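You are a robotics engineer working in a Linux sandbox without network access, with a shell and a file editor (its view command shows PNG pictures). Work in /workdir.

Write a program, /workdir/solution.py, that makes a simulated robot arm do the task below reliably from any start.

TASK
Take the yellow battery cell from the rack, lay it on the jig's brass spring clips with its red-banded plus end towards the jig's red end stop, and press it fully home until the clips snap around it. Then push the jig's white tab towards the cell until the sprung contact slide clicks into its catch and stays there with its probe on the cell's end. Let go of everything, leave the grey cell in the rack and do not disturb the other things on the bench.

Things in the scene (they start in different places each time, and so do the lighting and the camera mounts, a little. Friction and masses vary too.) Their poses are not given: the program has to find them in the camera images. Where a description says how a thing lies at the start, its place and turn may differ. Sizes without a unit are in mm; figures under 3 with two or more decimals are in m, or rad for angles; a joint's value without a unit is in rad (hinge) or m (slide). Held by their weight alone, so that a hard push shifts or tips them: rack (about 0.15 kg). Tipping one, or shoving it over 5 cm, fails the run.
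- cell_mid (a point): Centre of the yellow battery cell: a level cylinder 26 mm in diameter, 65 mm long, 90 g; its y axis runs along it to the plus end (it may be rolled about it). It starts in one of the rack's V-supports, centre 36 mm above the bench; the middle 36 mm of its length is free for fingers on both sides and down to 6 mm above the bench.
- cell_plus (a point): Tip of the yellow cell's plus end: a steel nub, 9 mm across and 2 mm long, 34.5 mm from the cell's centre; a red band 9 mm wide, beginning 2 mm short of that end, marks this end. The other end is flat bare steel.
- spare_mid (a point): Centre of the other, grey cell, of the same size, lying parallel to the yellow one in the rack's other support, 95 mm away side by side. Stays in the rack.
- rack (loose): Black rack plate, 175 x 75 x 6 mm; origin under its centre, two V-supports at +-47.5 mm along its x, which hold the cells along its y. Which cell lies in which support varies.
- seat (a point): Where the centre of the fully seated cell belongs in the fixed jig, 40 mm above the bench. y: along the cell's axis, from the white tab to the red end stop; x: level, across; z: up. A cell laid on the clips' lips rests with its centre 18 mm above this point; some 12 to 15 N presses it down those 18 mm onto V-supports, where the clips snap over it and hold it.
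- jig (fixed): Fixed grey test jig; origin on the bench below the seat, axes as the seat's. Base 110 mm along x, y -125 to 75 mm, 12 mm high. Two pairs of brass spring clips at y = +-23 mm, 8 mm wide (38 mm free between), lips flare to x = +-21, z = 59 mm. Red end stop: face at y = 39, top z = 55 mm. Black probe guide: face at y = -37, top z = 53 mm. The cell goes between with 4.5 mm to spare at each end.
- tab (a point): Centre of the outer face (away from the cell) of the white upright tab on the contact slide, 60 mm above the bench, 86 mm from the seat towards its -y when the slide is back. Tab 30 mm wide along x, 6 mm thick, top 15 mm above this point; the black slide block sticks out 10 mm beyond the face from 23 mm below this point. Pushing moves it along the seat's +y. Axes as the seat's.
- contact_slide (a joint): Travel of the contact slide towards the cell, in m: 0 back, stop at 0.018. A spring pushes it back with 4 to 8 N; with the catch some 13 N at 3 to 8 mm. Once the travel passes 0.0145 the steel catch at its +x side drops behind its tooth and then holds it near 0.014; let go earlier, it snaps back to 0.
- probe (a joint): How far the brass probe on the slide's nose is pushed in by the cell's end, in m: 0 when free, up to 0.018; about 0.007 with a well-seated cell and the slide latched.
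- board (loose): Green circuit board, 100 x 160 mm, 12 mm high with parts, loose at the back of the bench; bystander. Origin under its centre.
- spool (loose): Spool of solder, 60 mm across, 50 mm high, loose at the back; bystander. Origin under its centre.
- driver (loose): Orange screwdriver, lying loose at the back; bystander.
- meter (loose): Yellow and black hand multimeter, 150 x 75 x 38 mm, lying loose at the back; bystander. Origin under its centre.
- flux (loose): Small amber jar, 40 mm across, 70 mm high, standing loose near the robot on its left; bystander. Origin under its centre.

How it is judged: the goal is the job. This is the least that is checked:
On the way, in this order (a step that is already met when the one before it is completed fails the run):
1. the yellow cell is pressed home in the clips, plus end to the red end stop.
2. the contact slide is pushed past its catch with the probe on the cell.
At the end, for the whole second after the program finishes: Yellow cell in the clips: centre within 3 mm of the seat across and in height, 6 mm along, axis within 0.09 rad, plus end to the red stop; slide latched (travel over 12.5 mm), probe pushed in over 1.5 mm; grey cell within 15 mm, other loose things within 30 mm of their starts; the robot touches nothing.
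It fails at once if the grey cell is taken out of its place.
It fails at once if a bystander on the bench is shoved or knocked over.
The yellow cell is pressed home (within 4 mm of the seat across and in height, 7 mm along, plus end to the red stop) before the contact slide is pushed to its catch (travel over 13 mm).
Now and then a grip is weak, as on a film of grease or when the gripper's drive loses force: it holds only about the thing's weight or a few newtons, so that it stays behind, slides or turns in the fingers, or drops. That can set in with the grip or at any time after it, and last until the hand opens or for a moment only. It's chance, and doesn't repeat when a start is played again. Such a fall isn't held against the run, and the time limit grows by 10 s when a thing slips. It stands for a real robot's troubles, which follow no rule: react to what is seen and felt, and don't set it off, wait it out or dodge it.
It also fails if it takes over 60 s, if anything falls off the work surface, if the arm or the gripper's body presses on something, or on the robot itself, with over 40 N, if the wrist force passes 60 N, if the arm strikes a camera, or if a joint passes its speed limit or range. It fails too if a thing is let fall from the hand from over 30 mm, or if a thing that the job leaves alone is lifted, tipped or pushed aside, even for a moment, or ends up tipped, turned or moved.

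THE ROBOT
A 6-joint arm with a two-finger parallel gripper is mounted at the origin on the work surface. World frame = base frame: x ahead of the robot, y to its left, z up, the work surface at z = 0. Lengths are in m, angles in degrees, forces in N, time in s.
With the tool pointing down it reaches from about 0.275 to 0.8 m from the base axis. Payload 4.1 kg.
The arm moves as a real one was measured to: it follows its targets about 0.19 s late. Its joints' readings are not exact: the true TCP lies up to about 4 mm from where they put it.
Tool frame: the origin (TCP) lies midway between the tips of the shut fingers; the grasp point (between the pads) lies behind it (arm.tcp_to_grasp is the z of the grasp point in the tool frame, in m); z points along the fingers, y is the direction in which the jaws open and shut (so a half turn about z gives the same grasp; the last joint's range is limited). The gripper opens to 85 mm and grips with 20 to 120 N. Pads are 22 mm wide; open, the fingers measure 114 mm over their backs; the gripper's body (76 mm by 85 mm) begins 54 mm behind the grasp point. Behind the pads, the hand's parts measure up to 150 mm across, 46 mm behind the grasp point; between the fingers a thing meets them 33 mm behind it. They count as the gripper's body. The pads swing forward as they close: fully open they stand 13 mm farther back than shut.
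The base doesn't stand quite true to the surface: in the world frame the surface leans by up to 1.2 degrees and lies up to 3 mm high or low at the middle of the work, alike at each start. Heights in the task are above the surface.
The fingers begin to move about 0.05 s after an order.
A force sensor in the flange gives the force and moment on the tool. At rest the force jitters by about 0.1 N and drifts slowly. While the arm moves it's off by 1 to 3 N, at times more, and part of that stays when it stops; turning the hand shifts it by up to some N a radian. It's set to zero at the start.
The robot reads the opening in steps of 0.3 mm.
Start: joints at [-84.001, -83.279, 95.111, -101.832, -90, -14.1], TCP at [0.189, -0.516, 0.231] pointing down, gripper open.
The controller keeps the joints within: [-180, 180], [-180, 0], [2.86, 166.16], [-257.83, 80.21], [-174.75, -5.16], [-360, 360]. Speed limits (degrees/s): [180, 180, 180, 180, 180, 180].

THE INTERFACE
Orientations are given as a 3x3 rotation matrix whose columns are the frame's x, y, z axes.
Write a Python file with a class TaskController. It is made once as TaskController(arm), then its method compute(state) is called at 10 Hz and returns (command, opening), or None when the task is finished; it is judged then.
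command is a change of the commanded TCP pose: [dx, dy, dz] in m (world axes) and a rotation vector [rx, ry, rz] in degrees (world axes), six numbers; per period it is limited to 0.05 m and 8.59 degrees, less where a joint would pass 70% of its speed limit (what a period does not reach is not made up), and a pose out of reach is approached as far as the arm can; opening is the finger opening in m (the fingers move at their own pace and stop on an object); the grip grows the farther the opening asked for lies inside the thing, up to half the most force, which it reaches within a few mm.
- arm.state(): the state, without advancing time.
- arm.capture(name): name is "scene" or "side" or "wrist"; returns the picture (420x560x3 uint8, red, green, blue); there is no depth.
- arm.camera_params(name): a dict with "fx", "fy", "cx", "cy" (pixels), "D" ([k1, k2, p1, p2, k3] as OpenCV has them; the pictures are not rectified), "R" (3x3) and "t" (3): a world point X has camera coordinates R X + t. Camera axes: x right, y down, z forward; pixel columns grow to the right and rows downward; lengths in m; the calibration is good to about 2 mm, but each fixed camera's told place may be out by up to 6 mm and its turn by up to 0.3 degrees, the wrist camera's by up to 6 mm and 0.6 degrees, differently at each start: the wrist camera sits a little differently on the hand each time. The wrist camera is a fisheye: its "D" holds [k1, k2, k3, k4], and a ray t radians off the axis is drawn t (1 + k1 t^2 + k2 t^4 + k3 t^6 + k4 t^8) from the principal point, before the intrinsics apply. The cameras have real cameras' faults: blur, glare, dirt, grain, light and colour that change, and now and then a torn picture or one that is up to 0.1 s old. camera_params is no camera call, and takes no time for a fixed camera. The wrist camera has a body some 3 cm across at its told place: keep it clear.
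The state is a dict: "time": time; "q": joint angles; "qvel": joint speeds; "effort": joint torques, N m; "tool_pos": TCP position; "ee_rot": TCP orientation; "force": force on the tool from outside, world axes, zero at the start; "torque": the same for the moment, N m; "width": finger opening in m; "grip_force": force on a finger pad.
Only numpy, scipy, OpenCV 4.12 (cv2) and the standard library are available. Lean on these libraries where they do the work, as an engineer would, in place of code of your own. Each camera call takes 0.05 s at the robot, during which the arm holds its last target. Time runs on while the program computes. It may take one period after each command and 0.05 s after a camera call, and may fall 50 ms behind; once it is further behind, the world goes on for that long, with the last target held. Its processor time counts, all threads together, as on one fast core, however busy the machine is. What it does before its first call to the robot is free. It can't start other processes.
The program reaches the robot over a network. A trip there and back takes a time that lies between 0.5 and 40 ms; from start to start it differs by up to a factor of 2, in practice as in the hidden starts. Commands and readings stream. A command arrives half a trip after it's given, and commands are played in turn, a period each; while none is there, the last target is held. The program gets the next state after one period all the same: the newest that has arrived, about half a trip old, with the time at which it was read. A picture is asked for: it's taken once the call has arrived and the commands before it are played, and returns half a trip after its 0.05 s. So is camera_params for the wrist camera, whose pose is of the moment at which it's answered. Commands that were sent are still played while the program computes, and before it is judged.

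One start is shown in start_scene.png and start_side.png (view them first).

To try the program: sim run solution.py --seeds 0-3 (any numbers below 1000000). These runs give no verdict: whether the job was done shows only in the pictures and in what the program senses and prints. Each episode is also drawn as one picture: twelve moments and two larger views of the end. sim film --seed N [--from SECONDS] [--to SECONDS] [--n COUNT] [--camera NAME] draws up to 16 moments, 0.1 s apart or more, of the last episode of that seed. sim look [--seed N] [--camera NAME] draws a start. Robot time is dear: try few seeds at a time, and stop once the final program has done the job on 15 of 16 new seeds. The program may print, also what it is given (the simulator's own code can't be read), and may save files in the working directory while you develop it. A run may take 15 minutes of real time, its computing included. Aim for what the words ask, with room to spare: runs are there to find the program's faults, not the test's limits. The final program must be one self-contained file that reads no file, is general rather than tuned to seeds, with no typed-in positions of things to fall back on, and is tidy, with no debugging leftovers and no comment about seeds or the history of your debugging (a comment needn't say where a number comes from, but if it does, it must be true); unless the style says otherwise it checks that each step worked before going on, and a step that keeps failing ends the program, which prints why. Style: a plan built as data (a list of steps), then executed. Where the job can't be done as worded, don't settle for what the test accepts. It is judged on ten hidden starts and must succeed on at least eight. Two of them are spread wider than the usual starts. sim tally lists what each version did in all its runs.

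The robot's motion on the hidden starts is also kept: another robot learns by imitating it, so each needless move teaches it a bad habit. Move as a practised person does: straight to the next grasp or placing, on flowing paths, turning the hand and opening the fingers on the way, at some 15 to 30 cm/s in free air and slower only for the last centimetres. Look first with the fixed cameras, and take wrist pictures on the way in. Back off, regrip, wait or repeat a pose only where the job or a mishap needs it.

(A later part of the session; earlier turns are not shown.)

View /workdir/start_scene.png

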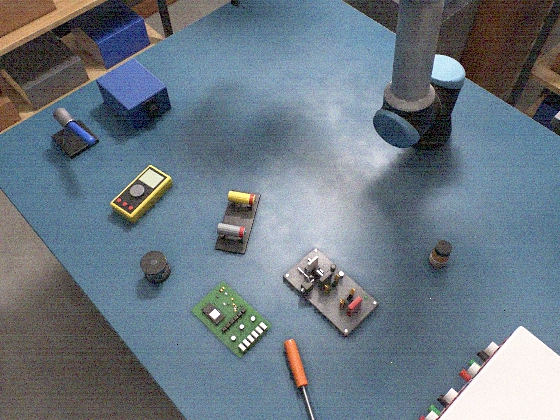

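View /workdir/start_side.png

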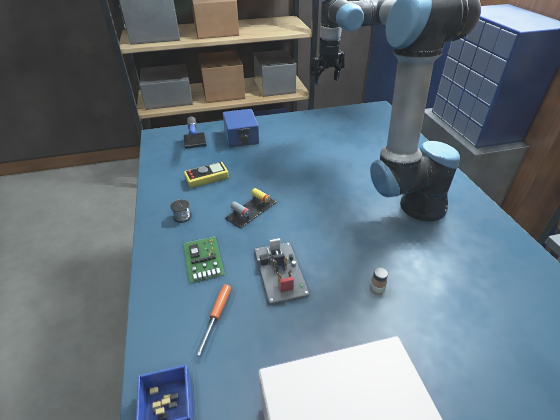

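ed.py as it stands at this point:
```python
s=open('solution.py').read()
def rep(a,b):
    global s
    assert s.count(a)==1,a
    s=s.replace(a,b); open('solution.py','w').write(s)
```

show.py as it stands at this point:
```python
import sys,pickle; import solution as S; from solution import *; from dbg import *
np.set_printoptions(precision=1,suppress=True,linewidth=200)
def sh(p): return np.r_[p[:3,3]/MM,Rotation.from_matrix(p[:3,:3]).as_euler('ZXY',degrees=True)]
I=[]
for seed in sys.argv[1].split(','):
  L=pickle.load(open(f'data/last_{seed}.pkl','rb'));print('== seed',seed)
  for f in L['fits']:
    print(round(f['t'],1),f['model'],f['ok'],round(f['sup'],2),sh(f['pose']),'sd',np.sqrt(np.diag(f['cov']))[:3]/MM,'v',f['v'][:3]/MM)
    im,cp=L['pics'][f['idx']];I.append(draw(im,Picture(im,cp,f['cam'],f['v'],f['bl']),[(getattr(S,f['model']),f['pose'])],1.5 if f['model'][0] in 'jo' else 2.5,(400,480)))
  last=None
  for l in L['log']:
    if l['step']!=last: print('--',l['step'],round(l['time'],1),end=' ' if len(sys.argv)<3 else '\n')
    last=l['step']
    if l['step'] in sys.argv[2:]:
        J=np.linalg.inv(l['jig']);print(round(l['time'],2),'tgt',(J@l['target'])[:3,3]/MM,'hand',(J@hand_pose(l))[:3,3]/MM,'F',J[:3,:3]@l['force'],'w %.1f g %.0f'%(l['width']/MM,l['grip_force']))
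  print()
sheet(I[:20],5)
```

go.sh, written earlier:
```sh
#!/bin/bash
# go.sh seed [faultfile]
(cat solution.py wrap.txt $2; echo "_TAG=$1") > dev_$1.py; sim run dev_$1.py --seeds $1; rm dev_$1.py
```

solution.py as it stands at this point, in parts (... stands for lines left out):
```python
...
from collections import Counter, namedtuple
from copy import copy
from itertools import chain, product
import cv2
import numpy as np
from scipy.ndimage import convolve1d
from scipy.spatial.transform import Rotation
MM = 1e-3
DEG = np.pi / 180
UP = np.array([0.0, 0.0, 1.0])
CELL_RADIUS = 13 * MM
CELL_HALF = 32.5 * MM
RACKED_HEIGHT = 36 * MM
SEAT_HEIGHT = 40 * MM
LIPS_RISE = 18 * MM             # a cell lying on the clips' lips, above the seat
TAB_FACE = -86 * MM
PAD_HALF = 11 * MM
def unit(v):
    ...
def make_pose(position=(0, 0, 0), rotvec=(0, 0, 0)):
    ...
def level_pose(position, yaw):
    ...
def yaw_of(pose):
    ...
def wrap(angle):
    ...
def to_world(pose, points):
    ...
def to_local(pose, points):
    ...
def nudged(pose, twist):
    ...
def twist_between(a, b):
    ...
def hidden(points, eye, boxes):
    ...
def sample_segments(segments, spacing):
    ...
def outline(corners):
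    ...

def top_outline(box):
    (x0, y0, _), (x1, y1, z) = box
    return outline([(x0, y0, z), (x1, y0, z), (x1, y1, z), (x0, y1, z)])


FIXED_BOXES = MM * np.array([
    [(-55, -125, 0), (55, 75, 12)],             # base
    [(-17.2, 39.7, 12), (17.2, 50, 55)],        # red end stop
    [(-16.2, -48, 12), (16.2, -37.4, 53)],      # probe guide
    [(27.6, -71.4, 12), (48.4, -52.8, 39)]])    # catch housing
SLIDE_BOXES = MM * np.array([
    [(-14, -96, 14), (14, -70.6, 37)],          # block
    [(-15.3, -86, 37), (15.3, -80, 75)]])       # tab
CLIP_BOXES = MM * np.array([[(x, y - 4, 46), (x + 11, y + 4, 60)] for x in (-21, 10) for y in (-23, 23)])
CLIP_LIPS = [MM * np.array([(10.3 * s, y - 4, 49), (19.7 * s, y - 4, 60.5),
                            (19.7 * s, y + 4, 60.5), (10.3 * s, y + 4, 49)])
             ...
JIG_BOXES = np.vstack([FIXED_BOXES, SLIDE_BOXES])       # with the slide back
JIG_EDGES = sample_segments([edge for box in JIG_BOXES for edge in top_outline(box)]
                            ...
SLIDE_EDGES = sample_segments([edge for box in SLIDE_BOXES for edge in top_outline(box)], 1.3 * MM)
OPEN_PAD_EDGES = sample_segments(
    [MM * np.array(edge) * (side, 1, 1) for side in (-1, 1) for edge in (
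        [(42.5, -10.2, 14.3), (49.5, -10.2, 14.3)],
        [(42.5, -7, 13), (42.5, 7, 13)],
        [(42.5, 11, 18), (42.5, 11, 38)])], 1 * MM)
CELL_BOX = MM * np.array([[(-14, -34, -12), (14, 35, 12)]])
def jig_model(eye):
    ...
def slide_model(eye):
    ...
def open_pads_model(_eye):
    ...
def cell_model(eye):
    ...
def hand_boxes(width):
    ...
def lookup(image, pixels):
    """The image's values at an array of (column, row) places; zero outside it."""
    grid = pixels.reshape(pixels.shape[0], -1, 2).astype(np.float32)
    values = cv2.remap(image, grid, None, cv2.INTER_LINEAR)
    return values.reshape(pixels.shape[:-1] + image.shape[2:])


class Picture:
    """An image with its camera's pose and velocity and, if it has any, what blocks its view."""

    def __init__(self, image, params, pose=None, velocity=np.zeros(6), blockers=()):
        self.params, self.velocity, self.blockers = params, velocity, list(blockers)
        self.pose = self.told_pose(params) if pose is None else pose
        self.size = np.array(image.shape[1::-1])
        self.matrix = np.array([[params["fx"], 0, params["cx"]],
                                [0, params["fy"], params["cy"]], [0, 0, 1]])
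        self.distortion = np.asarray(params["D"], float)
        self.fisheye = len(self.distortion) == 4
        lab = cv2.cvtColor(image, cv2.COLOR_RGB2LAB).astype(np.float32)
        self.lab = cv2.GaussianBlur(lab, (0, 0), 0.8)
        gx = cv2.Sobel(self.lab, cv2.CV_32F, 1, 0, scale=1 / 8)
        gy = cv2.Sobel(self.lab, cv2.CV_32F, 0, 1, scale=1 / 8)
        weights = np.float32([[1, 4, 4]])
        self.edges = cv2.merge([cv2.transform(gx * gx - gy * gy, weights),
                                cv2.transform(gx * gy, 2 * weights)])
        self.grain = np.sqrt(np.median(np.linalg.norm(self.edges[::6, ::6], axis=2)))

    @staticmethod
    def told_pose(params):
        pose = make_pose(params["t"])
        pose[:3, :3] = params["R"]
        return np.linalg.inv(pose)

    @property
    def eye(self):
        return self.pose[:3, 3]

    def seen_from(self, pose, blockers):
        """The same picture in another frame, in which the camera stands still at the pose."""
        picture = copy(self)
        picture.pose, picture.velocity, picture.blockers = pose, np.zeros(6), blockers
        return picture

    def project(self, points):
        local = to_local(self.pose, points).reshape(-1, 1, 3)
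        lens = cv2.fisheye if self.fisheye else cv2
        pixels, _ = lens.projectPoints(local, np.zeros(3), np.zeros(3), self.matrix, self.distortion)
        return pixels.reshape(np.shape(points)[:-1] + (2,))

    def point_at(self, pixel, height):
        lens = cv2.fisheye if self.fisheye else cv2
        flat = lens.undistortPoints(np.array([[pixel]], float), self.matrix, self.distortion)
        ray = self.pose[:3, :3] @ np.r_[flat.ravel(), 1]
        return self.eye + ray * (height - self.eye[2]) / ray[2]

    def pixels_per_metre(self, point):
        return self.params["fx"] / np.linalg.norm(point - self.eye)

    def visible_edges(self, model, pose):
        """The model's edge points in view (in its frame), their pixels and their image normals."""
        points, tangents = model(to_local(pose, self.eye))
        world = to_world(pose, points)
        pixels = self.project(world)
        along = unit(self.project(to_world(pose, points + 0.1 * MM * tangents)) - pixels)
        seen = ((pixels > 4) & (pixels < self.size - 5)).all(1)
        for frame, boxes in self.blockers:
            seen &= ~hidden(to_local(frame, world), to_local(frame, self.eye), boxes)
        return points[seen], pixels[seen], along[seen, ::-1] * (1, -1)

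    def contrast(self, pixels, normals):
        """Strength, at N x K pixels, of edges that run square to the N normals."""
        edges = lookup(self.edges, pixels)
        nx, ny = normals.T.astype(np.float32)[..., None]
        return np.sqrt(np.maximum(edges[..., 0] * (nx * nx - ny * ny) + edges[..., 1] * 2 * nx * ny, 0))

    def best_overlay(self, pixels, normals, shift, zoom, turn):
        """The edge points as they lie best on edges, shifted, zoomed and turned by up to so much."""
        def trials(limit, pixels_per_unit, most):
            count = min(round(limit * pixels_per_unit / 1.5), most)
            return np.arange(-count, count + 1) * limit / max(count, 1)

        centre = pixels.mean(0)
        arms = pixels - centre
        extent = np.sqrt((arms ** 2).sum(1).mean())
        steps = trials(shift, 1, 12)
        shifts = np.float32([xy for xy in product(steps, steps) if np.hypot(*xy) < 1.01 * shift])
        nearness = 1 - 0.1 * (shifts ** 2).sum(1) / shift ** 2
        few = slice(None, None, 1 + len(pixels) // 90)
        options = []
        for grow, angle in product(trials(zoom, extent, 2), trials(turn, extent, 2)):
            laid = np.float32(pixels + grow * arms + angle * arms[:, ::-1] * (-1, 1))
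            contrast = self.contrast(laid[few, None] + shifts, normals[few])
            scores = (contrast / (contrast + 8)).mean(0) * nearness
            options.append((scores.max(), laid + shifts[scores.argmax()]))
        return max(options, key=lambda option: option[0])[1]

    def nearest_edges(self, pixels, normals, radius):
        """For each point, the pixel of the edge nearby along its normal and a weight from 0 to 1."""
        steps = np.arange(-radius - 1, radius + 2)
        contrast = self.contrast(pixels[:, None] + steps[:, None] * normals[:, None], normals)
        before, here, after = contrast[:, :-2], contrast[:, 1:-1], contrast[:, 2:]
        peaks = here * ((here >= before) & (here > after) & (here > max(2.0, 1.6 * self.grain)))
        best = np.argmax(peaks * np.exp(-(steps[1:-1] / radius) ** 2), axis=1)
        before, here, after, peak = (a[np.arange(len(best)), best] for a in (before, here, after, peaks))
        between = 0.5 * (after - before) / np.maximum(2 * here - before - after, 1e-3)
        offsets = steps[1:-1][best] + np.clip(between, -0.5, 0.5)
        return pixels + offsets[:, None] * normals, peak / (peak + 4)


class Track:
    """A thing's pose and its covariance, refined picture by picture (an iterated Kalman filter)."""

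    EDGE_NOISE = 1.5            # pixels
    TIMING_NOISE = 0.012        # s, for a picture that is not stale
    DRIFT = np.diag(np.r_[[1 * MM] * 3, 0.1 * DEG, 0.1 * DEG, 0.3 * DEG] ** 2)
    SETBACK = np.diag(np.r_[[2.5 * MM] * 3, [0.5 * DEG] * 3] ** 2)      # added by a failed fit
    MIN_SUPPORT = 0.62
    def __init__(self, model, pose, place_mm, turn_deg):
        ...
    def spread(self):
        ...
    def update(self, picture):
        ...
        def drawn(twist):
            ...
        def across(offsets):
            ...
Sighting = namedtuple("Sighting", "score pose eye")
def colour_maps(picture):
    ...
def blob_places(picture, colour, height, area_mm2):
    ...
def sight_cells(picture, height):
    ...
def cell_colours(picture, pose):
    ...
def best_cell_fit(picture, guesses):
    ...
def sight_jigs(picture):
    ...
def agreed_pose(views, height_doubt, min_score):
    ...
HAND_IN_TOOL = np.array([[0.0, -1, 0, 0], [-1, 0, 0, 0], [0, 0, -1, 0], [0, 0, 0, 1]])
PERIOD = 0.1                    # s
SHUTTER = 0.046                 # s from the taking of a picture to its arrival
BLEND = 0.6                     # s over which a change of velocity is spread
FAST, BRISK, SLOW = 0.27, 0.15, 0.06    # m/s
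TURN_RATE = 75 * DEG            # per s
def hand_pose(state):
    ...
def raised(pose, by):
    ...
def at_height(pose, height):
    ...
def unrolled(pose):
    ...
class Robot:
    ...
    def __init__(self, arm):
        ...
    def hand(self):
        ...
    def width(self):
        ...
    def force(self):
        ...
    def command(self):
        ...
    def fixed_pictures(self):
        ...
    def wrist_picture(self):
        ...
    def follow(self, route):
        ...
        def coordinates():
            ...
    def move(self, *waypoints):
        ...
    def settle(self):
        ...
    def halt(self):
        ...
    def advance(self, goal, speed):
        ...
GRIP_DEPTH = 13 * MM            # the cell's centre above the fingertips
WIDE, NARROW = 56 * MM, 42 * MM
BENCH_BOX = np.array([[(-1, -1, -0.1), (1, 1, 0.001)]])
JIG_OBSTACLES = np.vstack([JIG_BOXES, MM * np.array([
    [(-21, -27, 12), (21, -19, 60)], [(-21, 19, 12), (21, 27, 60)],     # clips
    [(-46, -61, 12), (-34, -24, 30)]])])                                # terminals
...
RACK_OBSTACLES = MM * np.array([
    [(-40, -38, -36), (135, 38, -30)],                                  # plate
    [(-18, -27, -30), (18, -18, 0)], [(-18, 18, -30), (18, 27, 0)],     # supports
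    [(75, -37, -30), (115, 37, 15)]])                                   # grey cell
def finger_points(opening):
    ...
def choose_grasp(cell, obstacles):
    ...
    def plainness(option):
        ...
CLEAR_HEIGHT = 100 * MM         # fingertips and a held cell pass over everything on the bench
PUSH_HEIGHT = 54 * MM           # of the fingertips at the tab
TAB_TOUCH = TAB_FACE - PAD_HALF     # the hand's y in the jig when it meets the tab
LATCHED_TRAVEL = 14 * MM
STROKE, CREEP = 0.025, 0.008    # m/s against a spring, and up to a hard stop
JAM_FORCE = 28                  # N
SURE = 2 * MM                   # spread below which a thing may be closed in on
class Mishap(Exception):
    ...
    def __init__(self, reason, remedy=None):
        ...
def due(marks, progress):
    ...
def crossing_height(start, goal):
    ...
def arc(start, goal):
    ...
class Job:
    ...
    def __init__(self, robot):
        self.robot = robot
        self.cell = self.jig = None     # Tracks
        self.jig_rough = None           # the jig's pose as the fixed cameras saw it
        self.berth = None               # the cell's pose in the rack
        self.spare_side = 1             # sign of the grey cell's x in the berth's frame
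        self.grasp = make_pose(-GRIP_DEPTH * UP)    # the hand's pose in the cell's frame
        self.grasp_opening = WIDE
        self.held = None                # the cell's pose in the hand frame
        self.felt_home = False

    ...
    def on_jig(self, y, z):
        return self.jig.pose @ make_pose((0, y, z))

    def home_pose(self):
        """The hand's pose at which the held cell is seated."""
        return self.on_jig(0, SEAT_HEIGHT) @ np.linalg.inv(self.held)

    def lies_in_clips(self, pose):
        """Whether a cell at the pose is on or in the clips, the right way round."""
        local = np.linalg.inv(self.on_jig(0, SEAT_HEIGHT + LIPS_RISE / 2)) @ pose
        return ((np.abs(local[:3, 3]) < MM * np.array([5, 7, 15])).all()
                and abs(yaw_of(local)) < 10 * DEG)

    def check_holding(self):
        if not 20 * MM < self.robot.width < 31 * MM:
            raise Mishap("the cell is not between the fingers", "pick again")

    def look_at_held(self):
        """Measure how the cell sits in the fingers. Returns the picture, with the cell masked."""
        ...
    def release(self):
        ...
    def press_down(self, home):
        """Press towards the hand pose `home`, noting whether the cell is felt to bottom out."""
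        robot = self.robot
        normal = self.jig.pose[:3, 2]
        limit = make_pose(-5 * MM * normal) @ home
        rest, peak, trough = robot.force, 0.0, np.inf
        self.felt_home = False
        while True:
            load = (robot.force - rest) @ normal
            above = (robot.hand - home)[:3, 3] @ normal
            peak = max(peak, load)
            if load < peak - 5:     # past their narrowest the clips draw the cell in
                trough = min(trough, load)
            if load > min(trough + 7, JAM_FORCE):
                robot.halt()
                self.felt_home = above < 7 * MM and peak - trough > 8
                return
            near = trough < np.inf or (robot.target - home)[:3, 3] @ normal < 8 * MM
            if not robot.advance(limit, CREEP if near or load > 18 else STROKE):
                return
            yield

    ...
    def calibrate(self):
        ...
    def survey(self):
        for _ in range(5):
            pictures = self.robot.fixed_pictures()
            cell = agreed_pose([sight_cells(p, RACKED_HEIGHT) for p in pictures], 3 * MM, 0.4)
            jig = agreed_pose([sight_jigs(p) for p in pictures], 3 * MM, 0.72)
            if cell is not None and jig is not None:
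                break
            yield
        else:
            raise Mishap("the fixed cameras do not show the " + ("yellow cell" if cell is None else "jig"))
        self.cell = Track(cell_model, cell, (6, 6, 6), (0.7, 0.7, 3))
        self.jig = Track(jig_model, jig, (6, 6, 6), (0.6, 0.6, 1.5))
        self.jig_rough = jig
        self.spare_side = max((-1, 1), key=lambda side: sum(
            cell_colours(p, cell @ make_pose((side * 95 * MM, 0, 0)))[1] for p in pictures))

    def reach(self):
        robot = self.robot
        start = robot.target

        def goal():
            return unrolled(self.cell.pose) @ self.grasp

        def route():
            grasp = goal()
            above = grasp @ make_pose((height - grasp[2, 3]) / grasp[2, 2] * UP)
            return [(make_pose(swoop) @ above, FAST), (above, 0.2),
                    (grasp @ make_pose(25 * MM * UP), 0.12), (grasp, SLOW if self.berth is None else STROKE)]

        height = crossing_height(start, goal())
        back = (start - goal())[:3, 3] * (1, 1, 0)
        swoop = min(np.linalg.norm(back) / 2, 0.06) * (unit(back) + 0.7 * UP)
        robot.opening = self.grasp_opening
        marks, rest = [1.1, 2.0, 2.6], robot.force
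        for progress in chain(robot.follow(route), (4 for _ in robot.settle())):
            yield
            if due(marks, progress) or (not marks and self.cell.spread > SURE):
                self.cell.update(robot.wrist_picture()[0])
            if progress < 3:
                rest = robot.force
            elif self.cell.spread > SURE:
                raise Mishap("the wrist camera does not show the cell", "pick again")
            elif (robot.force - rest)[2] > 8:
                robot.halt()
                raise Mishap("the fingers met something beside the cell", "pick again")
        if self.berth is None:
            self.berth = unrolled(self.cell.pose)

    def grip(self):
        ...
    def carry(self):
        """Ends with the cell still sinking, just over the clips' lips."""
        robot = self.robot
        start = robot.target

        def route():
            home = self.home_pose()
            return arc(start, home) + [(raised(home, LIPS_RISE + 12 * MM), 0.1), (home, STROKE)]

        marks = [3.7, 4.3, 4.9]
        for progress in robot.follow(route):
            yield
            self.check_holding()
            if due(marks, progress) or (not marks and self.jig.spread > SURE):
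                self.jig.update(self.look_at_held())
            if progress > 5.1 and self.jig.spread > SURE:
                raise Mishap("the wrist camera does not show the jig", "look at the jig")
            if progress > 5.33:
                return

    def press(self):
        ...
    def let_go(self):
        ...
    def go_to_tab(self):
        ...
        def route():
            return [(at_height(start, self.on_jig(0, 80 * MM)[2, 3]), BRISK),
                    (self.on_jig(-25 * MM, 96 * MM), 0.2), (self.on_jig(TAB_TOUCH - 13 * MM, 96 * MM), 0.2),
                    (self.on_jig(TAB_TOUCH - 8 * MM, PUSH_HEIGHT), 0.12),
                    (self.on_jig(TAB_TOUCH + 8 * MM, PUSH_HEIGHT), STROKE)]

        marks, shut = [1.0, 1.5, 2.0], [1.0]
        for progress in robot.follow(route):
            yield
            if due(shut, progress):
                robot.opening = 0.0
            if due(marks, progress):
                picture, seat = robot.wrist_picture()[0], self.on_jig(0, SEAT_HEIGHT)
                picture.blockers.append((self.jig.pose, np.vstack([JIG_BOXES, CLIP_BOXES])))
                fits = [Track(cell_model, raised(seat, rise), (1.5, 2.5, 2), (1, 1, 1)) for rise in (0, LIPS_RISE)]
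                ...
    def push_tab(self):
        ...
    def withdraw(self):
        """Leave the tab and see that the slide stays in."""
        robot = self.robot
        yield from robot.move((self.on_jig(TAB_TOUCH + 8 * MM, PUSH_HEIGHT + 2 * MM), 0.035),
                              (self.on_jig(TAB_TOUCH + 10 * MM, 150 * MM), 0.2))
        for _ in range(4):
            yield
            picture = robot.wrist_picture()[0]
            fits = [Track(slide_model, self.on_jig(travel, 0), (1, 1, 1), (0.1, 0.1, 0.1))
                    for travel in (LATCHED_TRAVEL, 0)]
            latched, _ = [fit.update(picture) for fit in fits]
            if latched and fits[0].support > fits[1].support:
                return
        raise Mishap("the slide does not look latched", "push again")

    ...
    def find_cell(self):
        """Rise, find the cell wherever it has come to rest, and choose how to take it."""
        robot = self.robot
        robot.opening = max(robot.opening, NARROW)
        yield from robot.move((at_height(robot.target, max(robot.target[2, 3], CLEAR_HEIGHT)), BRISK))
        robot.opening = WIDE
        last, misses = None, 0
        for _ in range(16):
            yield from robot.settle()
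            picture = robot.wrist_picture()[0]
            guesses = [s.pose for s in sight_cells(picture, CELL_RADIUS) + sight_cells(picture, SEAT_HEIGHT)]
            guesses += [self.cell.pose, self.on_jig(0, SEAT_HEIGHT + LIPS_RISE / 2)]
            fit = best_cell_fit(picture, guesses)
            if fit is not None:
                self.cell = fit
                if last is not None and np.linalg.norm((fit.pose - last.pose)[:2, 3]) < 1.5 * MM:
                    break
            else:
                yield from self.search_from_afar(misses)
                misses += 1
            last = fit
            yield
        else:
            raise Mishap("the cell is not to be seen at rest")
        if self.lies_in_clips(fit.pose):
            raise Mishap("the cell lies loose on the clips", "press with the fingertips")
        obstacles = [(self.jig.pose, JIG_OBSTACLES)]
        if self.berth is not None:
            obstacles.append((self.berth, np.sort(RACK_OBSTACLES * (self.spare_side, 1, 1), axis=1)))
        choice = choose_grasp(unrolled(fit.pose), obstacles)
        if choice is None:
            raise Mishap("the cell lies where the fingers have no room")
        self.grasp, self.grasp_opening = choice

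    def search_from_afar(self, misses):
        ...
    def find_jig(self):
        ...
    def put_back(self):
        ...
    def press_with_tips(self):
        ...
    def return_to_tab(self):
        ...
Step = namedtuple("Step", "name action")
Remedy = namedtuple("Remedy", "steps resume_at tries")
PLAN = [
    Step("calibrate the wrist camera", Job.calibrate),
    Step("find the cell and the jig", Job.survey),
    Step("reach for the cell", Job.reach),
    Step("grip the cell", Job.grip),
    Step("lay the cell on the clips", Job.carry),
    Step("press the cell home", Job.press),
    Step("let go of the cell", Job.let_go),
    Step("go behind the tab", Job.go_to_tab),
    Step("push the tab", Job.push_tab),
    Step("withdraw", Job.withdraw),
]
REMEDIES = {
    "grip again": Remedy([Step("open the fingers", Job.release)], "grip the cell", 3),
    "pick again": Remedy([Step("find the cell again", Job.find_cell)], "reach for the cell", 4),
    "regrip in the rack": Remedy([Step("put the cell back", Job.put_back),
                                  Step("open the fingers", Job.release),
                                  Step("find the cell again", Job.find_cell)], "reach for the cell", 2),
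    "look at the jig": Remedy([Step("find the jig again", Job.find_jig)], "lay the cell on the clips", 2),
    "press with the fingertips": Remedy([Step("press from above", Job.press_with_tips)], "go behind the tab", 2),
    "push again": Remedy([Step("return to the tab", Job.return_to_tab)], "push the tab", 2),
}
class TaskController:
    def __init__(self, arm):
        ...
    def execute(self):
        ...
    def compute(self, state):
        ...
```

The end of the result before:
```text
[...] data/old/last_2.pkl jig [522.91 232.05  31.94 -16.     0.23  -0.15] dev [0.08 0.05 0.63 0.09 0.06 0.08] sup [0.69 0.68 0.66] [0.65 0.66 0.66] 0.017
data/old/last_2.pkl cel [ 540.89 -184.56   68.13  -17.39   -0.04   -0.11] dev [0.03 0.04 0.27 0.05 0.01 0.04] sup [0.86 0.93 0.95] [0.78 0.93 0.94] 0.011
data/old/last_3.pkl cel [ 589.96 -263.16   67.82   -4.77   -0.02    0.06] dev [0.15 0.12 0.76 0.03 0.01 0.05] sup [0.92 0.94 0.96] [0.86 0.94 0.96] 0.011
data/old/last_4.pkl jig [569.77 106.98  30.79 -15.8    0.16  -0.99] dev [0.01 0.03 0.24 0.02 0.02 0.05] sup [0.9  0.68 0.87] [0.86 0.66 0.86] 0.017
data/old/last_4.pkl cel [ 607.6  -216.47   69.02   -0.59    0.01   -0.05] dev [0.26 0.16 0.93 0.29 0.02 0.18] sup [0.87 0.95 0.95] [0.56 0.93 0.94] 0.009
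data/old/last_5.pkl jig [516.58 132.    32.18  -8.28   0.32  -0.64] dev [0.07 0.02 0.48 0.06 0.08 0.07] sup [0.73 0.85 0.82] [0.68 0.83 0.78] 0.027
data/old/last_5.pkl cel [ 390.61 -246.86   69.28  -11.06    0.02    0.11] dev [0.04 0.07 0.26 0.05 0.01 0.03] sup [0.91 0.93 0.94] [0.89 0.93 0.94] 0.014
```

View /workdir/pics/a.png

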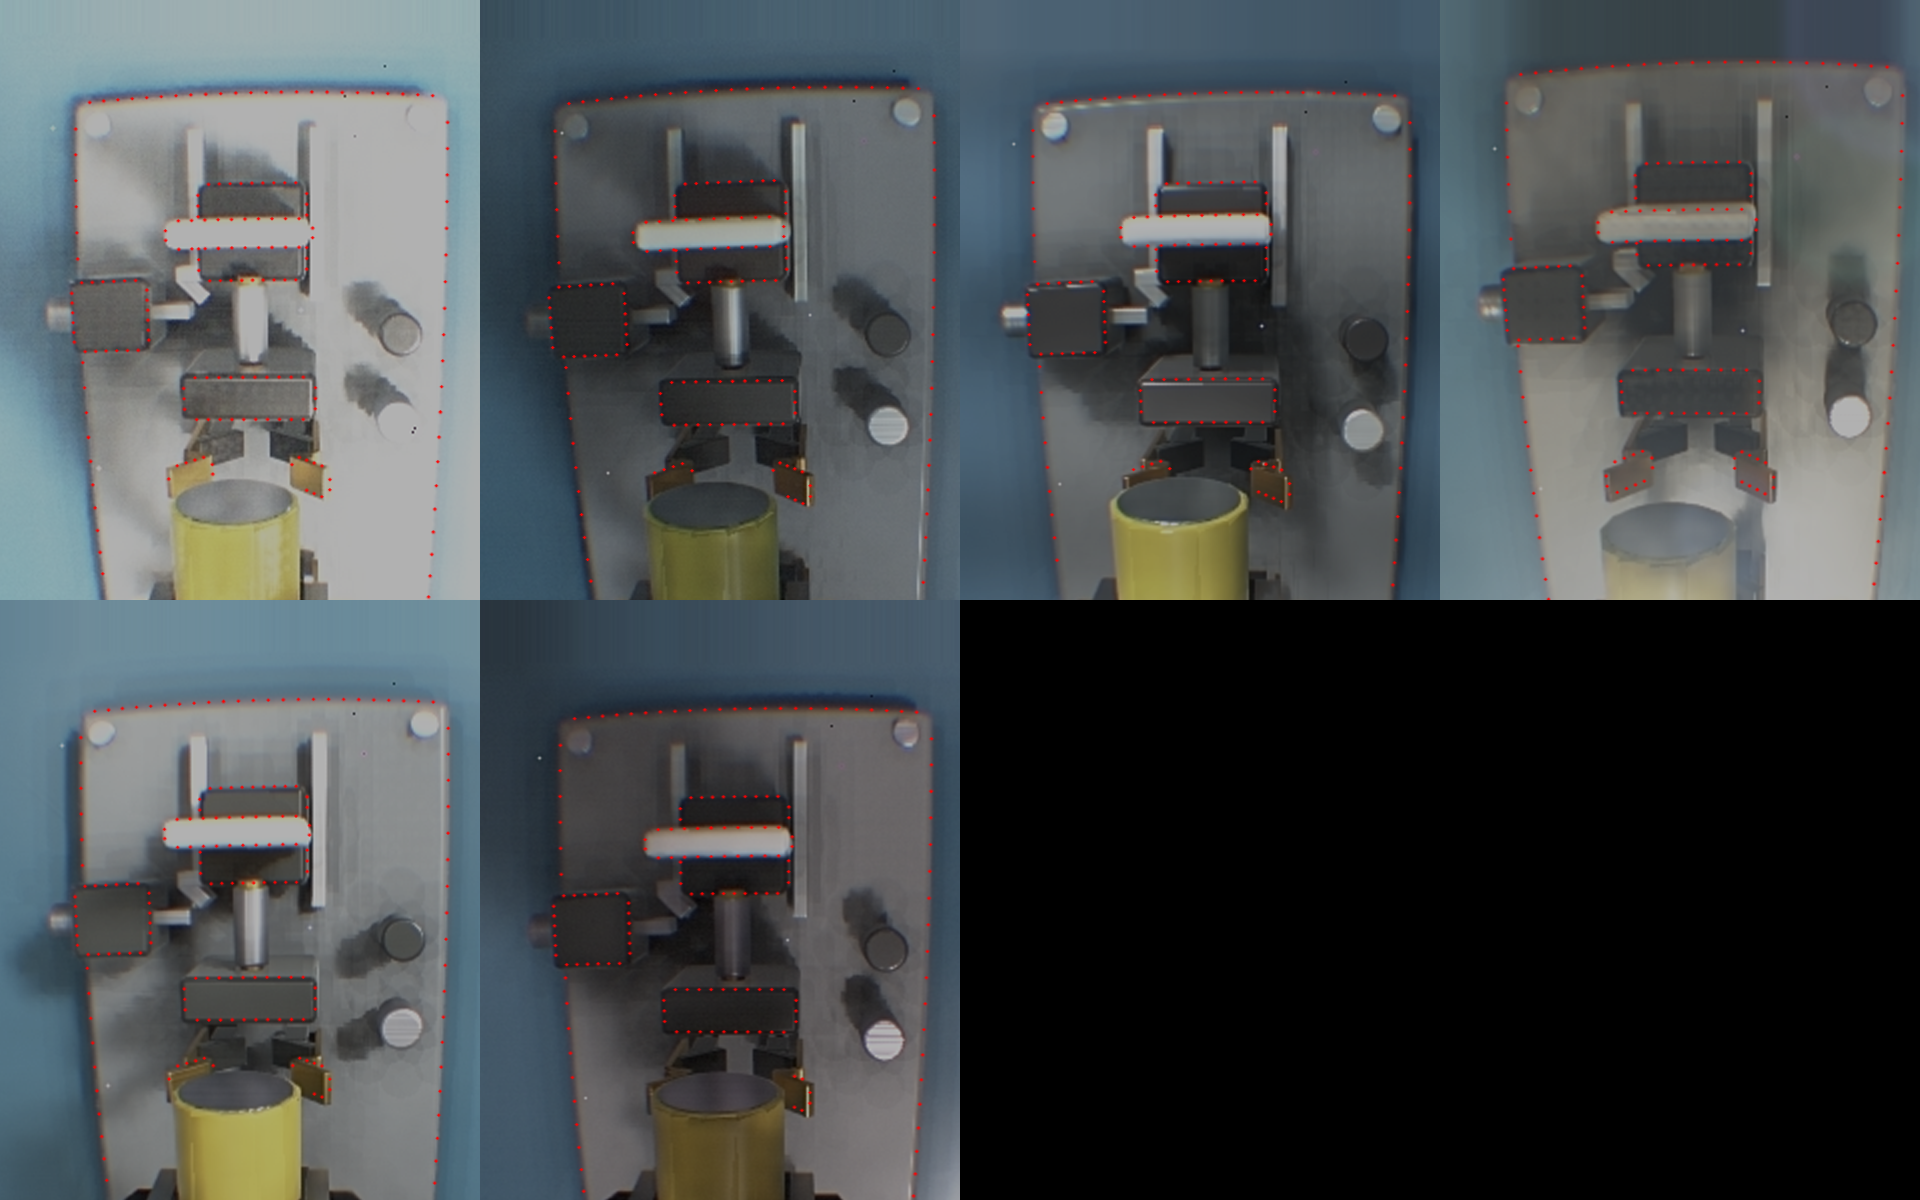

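```bash
cd /workdir; python - <<'E'
import ed; from ed import rep
rep("max(2.0, 1.6 * self.grain)","max(1.7, 1.6 * self.grain)")
rep("MIN_SUPPORT = 0.62","MIN_SUPPORT = 0.58")
rep("[(-55, -125, 0), (55, 75, 12)],             # base","[(-54.6, -124.6, 0), (54.6, 74.6, 12)],     # base")
rep("Track(jig_model, jig, (6, 6, 6), (0.6, 0.6, 1.5))\n        self.jig_rough = jig","Track(jig_model, jig, (6, 6, 4), (0.4, 0.4, 1.5))")
rep("""            self.berth = unrolled(self.cell.pose)
""","""            self.berth = unrolled(self.cell.pose)
            self.jig.pose = self.jig_rough = at_height(self.jig.pose, self.berth[2, 3] - RACKED_HEIGHT)
""")
rep("# the jig's pose as the fixed cameras saw it","# the jig's pose before any wrist picture of it")
a=ed.s.index("    def lies_in_clips");b=ed.s.index("    def check_holding")
rep(ed.s[a:b],'''    def bench_under(self, pose):
        """The bench's height under a pose, from those at the rack and at the jig."""
        if self.berth is None:
            return pose[2, 3] - RACKED_HEIGHT
        known = np.array([self.jig.pose[:3, 3], self.berth[:3, 3] - RACKED_HEIGHT * UP])
        return np.average(known[:, 2], weights=1 / (np.linalg.norm(known - pose[:3, 3], axis=1) + 1 * MM))

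    def resting_pose(self):
        """The cell's pose, kept out of the bench, and level unless it clearly leans."""
        pose = unrolled(self.cell.pose)
        if abs(pose[2, 1]) < np.sin(8 * DEG):
            pose = level_pose(pose[:3, 3], yaw_of(pose))
        lowest = self.bench_under(pose) + CELL_RADIUS + CELL_HALF * abs(pose[2, 1])
        return at_height(pose, max(pose[2, 3], lowest))

    def lies_in_clips(self, pose, eye):
        """Whether a cell seen at the pose is on or in the clips, the right way round."""
        middle = self.on_jig(0, SEAT_HEIGHT + LIPS_RISE / 2)
        place, eye = to_local(middle, [pose[:3, 3], eye])
        crossing = place + (eye - place) * place[2] / (place - eye)[2]
        return (abs(crossing[0]) < 5 * MM and abs(crossing[1]) < 9 * MM and abs(place[2]) < 30 * MM
                and abs(wrap(yaw_of(pose) - yaw_of(middle))) < 10 * DEG)

    def look_for_cell(self):
        """A wrist picture with the jig's parts masked."""
        picture, _ = self.robot.wrist_picture()
        picture.blockers.append((self.jig.pose, np.vstack([FIXED_BOXES[1:], CLIP_BOXES])))
        return picture

''')
rep("return unrolled(self.cell.pose) @ self.grasp","return self.resting_pose() @ self.grasp")
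rep("self.cell.update(robot.wrist_picture()[0])","self.cell.update(self.look_for_cell())")
rep("""picture, seat = robot.wrist_picture()[0], self.on_jig(0, SEAT_HEIGHT)
                picture.blockers.append((self.jig.pose, np.vstack([JIG_BOXES, CLIP_BOXES])))
""","""picture, seat = self.look_for_cell(), self.on_jig(0, SEAT_HEIGHT)
""")
rep("""            picture = robot.wrist_picture()[0]
            guesses = [s.pose for s in sight_cells(picture, CELL_RADIUS) + sight_cells(picture, SEAT_HEIGHT)]
""","""            picture = self.look_for_cell()
            guesses = [s.pose for s in sight_cells(picture, 20 * MM)]
""")
rep("self.lies_in_clips(fit.pose):","self.lies_in_clips(fit.pose, picture.eye) and not self.jammed:")
rep("obstacles = [(self.jig.pose, JIG_OBSTACLES)]","self.cell = Track(cell_model, self.resting_pose(), (1.5, 1.5, 3), (3, 3, 1))\n        obstacles = [(self.jig.pose, JIG_OBSTACLES), (make_pose(self.bench_under(fit.pose) * UP), BENCH_BOX)]")
rep("choose_grasp(unrolled(fit.pose),","choose_grasp(self.cell.pose,")
rep("""        self.felt_home = False

""","""        self.felt_home = self.jammed = False        # how the last press ended

""")
rep("""        self.felt_home = False
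        while""","""        self.felt_home = self.jammed = False
        while""")
rep("""peak - trough > 8
""","""peak - trough > 8
                self.jammed = above > 12 * MM and load > JAM_FORCE
""")
rep("limit = make_pose(-5 * MM * normal) @ home","room = to_local(self.jig.pose, home[:3, 3])[2] - 16 * MM     # the fingertips stay off the base\n        limit = make_pose(-min(room, 5 * MM) * normal) @ home")
rep("marks = [3.7, 4.3, 4.9]","marks = [4.0, 4.5, 4.95]")
# pressing a cell that is already in: there is no snap
rep("""            if load > min(trough + 7, JAM_FORCE):
                robot.halt()
                self.felt_home = above < 7 * MM and peak - trough > 8
""","""            if load > min(trough + 7, JAM_FORCE if above > 4 * MM else 18):
                robot.halt()
                self.felt_home = above < 7 * MM and (peak - trough > 8 or load > 18)
""")
rep("@ normal < 8 * MM","@ normal < 7 * MM")
rep("""            if not robot.advance(limit, CREEP if near or load > 18 else STROKE):""","""            speed = CREEP / 2 if near and load > 10 else CREEP if near or load > 18 else STROKE
            if not robot.advance(limit, speed):""")
E
sed 's/0.0257/0.02595/' f_press.txt > f_press2.txt
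./go.sh 3 f_drop50.txt; ./go.sh 5 f_press.txt;  ./go.sh 6 f_press2.txt; python show.py 3 | grep -v model;python show.py 5,6 press_with_tips| grep -v model
```

```text
seed 3: ran (25.27 s, 0.68 s of it while the program computed)
  peaks (forces smoothed over 0.04 s; joint_speed as a share of its limit): {'wrist_N': 19.09, 'joint_speed': 0.37}
  printed:
    At 'lay the cell on the clips': the cell is not between the fingers; remedy: pick again.
    Done: the cell is seated and the slide is latched.
seed 3 drawn, picture: /workdir/pics/film_10_3.png
1 run
seed 5: ran (18.72 s, 0.8 s of it while the program computed)
  peaks (forces smoothed over 0.04 s; joint_speed as a share of its limit): {'wrist_N': 32.69, 'joint_speed': 0.32}
  printed:
    At 'let go of the cell': the cell was not felt to go home; remedy: pick again.
    At 'find the cell again': the cell lies loose on the clips; remedy: press with the fingertips.
    Done: the cell is seated and the slide is latched.
seed 5 drawn, picture: /workdir/pics/film_11_5.png
1 run
seed 6: ran (18.93 s, 0.78 s of it while the program computed)
  peaks (forces smoothed over 0.04 s; joint_speed as a share of its limit): {'wrist_N': 19.67, 'joint_speed': 0.23}
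  printed:
    At 'let go of the cell': the cell was not felt to go home; remedy: pick again.
    At 'find the cell again': the cell lies loose on the clips; remedy: press with the fingertips.
    Done: the cell is seated and the slide is latched.
seed 6 drawn, picture: /workdir/pics/film_12_6.png
1 run
== seed 3
-- reach 0.0 -- grip 3.9 -- carry 4.2 -- find_cell 6.2 -- reach 10.3 -- grip 13.1 -- carry 13.4 -- press 17.7 -- let_go 19.1 -- go_to_tab 19.2 -- push_tab 21.0 -- withdraw 22.4 
== seed 5
-- reach 0.0
-- grip 3.4
-- carry 3.7
-- press 7.1
-- let_go 8.9
-- find_cell 9.0
-- press_with_tips 10.6
10.63 tgt [ -1.2  -0.  106.2] hand [ -1.2  -0.  106.7] F [ 2.7  0.3 -0.5] w 56.1 g 0
11.06 tgt [ -1.    0.  103.6] hand [ -1.2  -0.  106.7] F [ 2.8  0.2 -0.5] w 51.4 g 0
11.16 tgt [-0.7  0.1 98.1] hand [ -1.2  -0.  106.4] F [ 2.9  0.5 -0.4] w 36.4 g 0
11.26 tgt [-0.4  0.2 91. ] hand [ -1.   0. 105.] F [2.4 0.5 0.1] w 21.4 g 0
11.36 tgt [-0.2  0.3 84.4] hand [ -0.8   0.1 101.6] F [ 2.8  0.6 -0.3] w 6.4 g 0
11.46 tgt [-0.2  0.2 79.6] hand [-0.6  0.2 96.3] F [ 1.9 -0.1  0.8] w 0.0 g 0
11.56 tgt [-0.2  0.2 76.2] hand [-0.4  0.2 90.1] F [2.4 0.5 0.2] w 0.0 g 0
11.66 tgt [-0.1  0.2 73.4] hand [-0.3  0.2 84.5] F [2.  0.4 0.8] w 0.0 g 0
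11.76 tgt [-0.1  0.2 70.9] hand [-0.2  0.2 79.9] F [ 1.2 -0.4 -0.3] w 0.0 g 0
11.86 tgt [-0.1  0.1 68.4] hand [-0.2  0.2 76.3] F [ 1.8 -0.5  0.2] w 0.0 g 0
11.96 tgt [-0.1  0.1 65.9] hand [-0.2  0.2 73.4] F [2.1 0.4 0.2] w 0.0 g 0
12.06 tgt [-0.1  0.1 63.4] hand [-0.1  0.2 70.7] F [2.6 0.6 0. ] w 0.0 g 0
12.16 tgt [-0.1  0.1 60.9] hand [-0.1  0.1 68.2] F [ 2.4 -0.1  0.5] w 0.0 g 0
12.26 tgt [-0.1  0.1 58.4] hand [-0.1  0.1 65.7] F [2.5 0.4 0.7] w 0.0 g 0
12.36 tgt [-0.1  0.1 57.6] hand [-0.1  0.1 63.2] F [2.  0.3 0.2] w 0.0 g 0
12.46 tgt [-0.   0.1 56.8] hand [-0.1  0.1 60.7] F [ 2.6  0.2 -0.2] w 0.0 g 0
12.56 tgt [-0.   0.1 56. ] hand [-0.1  0.1 58.9] F [ 1.8  0.1 -0.1] w 0.0 g 0
12.66 tgt [-0.   0.1 55.6] hand [ 0.1  0.1 58. ] F [-1.7 -1.1 11.7] w 0.0 g 5
12.76 tgt [-0.   0.  55.2] hand [ 0.3  0.1 57.7] F [-7.6 -2.1 24. ] w 0.0 g 12
-- go_to_tab 12.9
-- push_tab 14.5
-- withdraw 15.8

== seed 6
-- reach 0.0
-- grip 4.4
-- carry 4.7
-- press 7.2
-- let_go 9.0
-- find_cell 9.1
-- press_with_tips 10.7
10.72 tgt [ -0.9   0.1 105.8] hand [ -0.9   0.1 106.3] F [ 1.5 -1.5  0.4] w 56.1 g 0
11.18 tgt [ -0.8   0.2 103.2] hand [ -0.9   0.1 106.3] F [ 1.6 -1.6  0.3] w 50.0 g 0
11.28 tgt [-0.6  0.4 97.8] hand [ -0.9   0.1 105.9] F [ 1.5 -1.6  0.6] w 35.3 g 0
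11.38 tgt [-0.3  0.5 90.7] hand [ -0.8   0.1 104.4] F [ 1.6 -1.6  0.5] w 20.2 g 0
11.47 tgt [-0.2  0.6 84.2] hand [ -0.6   0.3 100.9] F [ 1.6 -1.1  1.5] w 5.2 g 0
11.57 tgt [-0.1  0.5 79.5] hand [-0.4  0.4 95.5] F [ 2.3 -2.   0.1] w 0.0 g 0
11.68 tgt [-0.1  0.4 76.1] hand [-0.3  0.5 89.4] F [ 2.6 -2.   0.7] w 0.0 g 0
11.78 tgt [-0.1  0.4 73.4] hand [-0.2  0.5 83.8] F [ 2.5 -1.4  0.9] w 0.0 g 0
11.88 tgt [-0.1  0.4 70.9] hand [-0.1  0.5 79.4] F [ 1.8 -1.4  0.5] w 0.0 g 0
11.97 tgt [-0.1  0.3 68.4] hand [-0.1  0.4 76. ] F [ 1.3 -1.7  0.4] w 0.0 g 0
12.07 tgt [-0.1  0.3 65.9] hand [ 0.1  0.4 73.3] F [ 1.2 -1.6  6.8] w 0.0 g 3
12.18 tgt [-0.1  0.2 63.4] hand [ 0.6  0.4 71.3] F [ 1.6 -1.5 11.8] w 0.0 g 6
12.28 tgt [-0.   0.2 60.9] hand [ 0.8  0.4 69.1] F [ 2.1 -1.8 12.7] w 0.0 g 6
12.38 tgt [-0.   0.2 58.4] hand [ 0.7  0.3 66.5] F [ 2.3 -1.5  9.3] w 0.0 g 4
12.47 tgt [-0.   0.1 57.6] hand [ 0.3  0.2 63.4] F [ 2.  -1.2  2.5] w 0.0 g 1
12.57 tgt [-0.   0.1 56.8] hand [-0.   0.2 60.5] F [ 2.1 -1.5  0.6] w 0.0 g 0
12.68 tgt [-0.   0.1 56. ] hand [-0.   0.2 58.8] F [ 1.8 -1.6  0.3] w 0.0 g 0
12.78 tgt [-0.   0.1 55.2] hand [-0.   0.2 57.6] F [ 2.3 -1.9  0. ] w 0.0 g 0
12.88 tgt [-0.   0.1 54.4] hand [-0.   0.1 56.7] F [ 1.3 -1.   2.1] w 0.0 g 1
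-- go_to_tab 13.0
-- push_tab 14.6
-- withdraw 16.0
```

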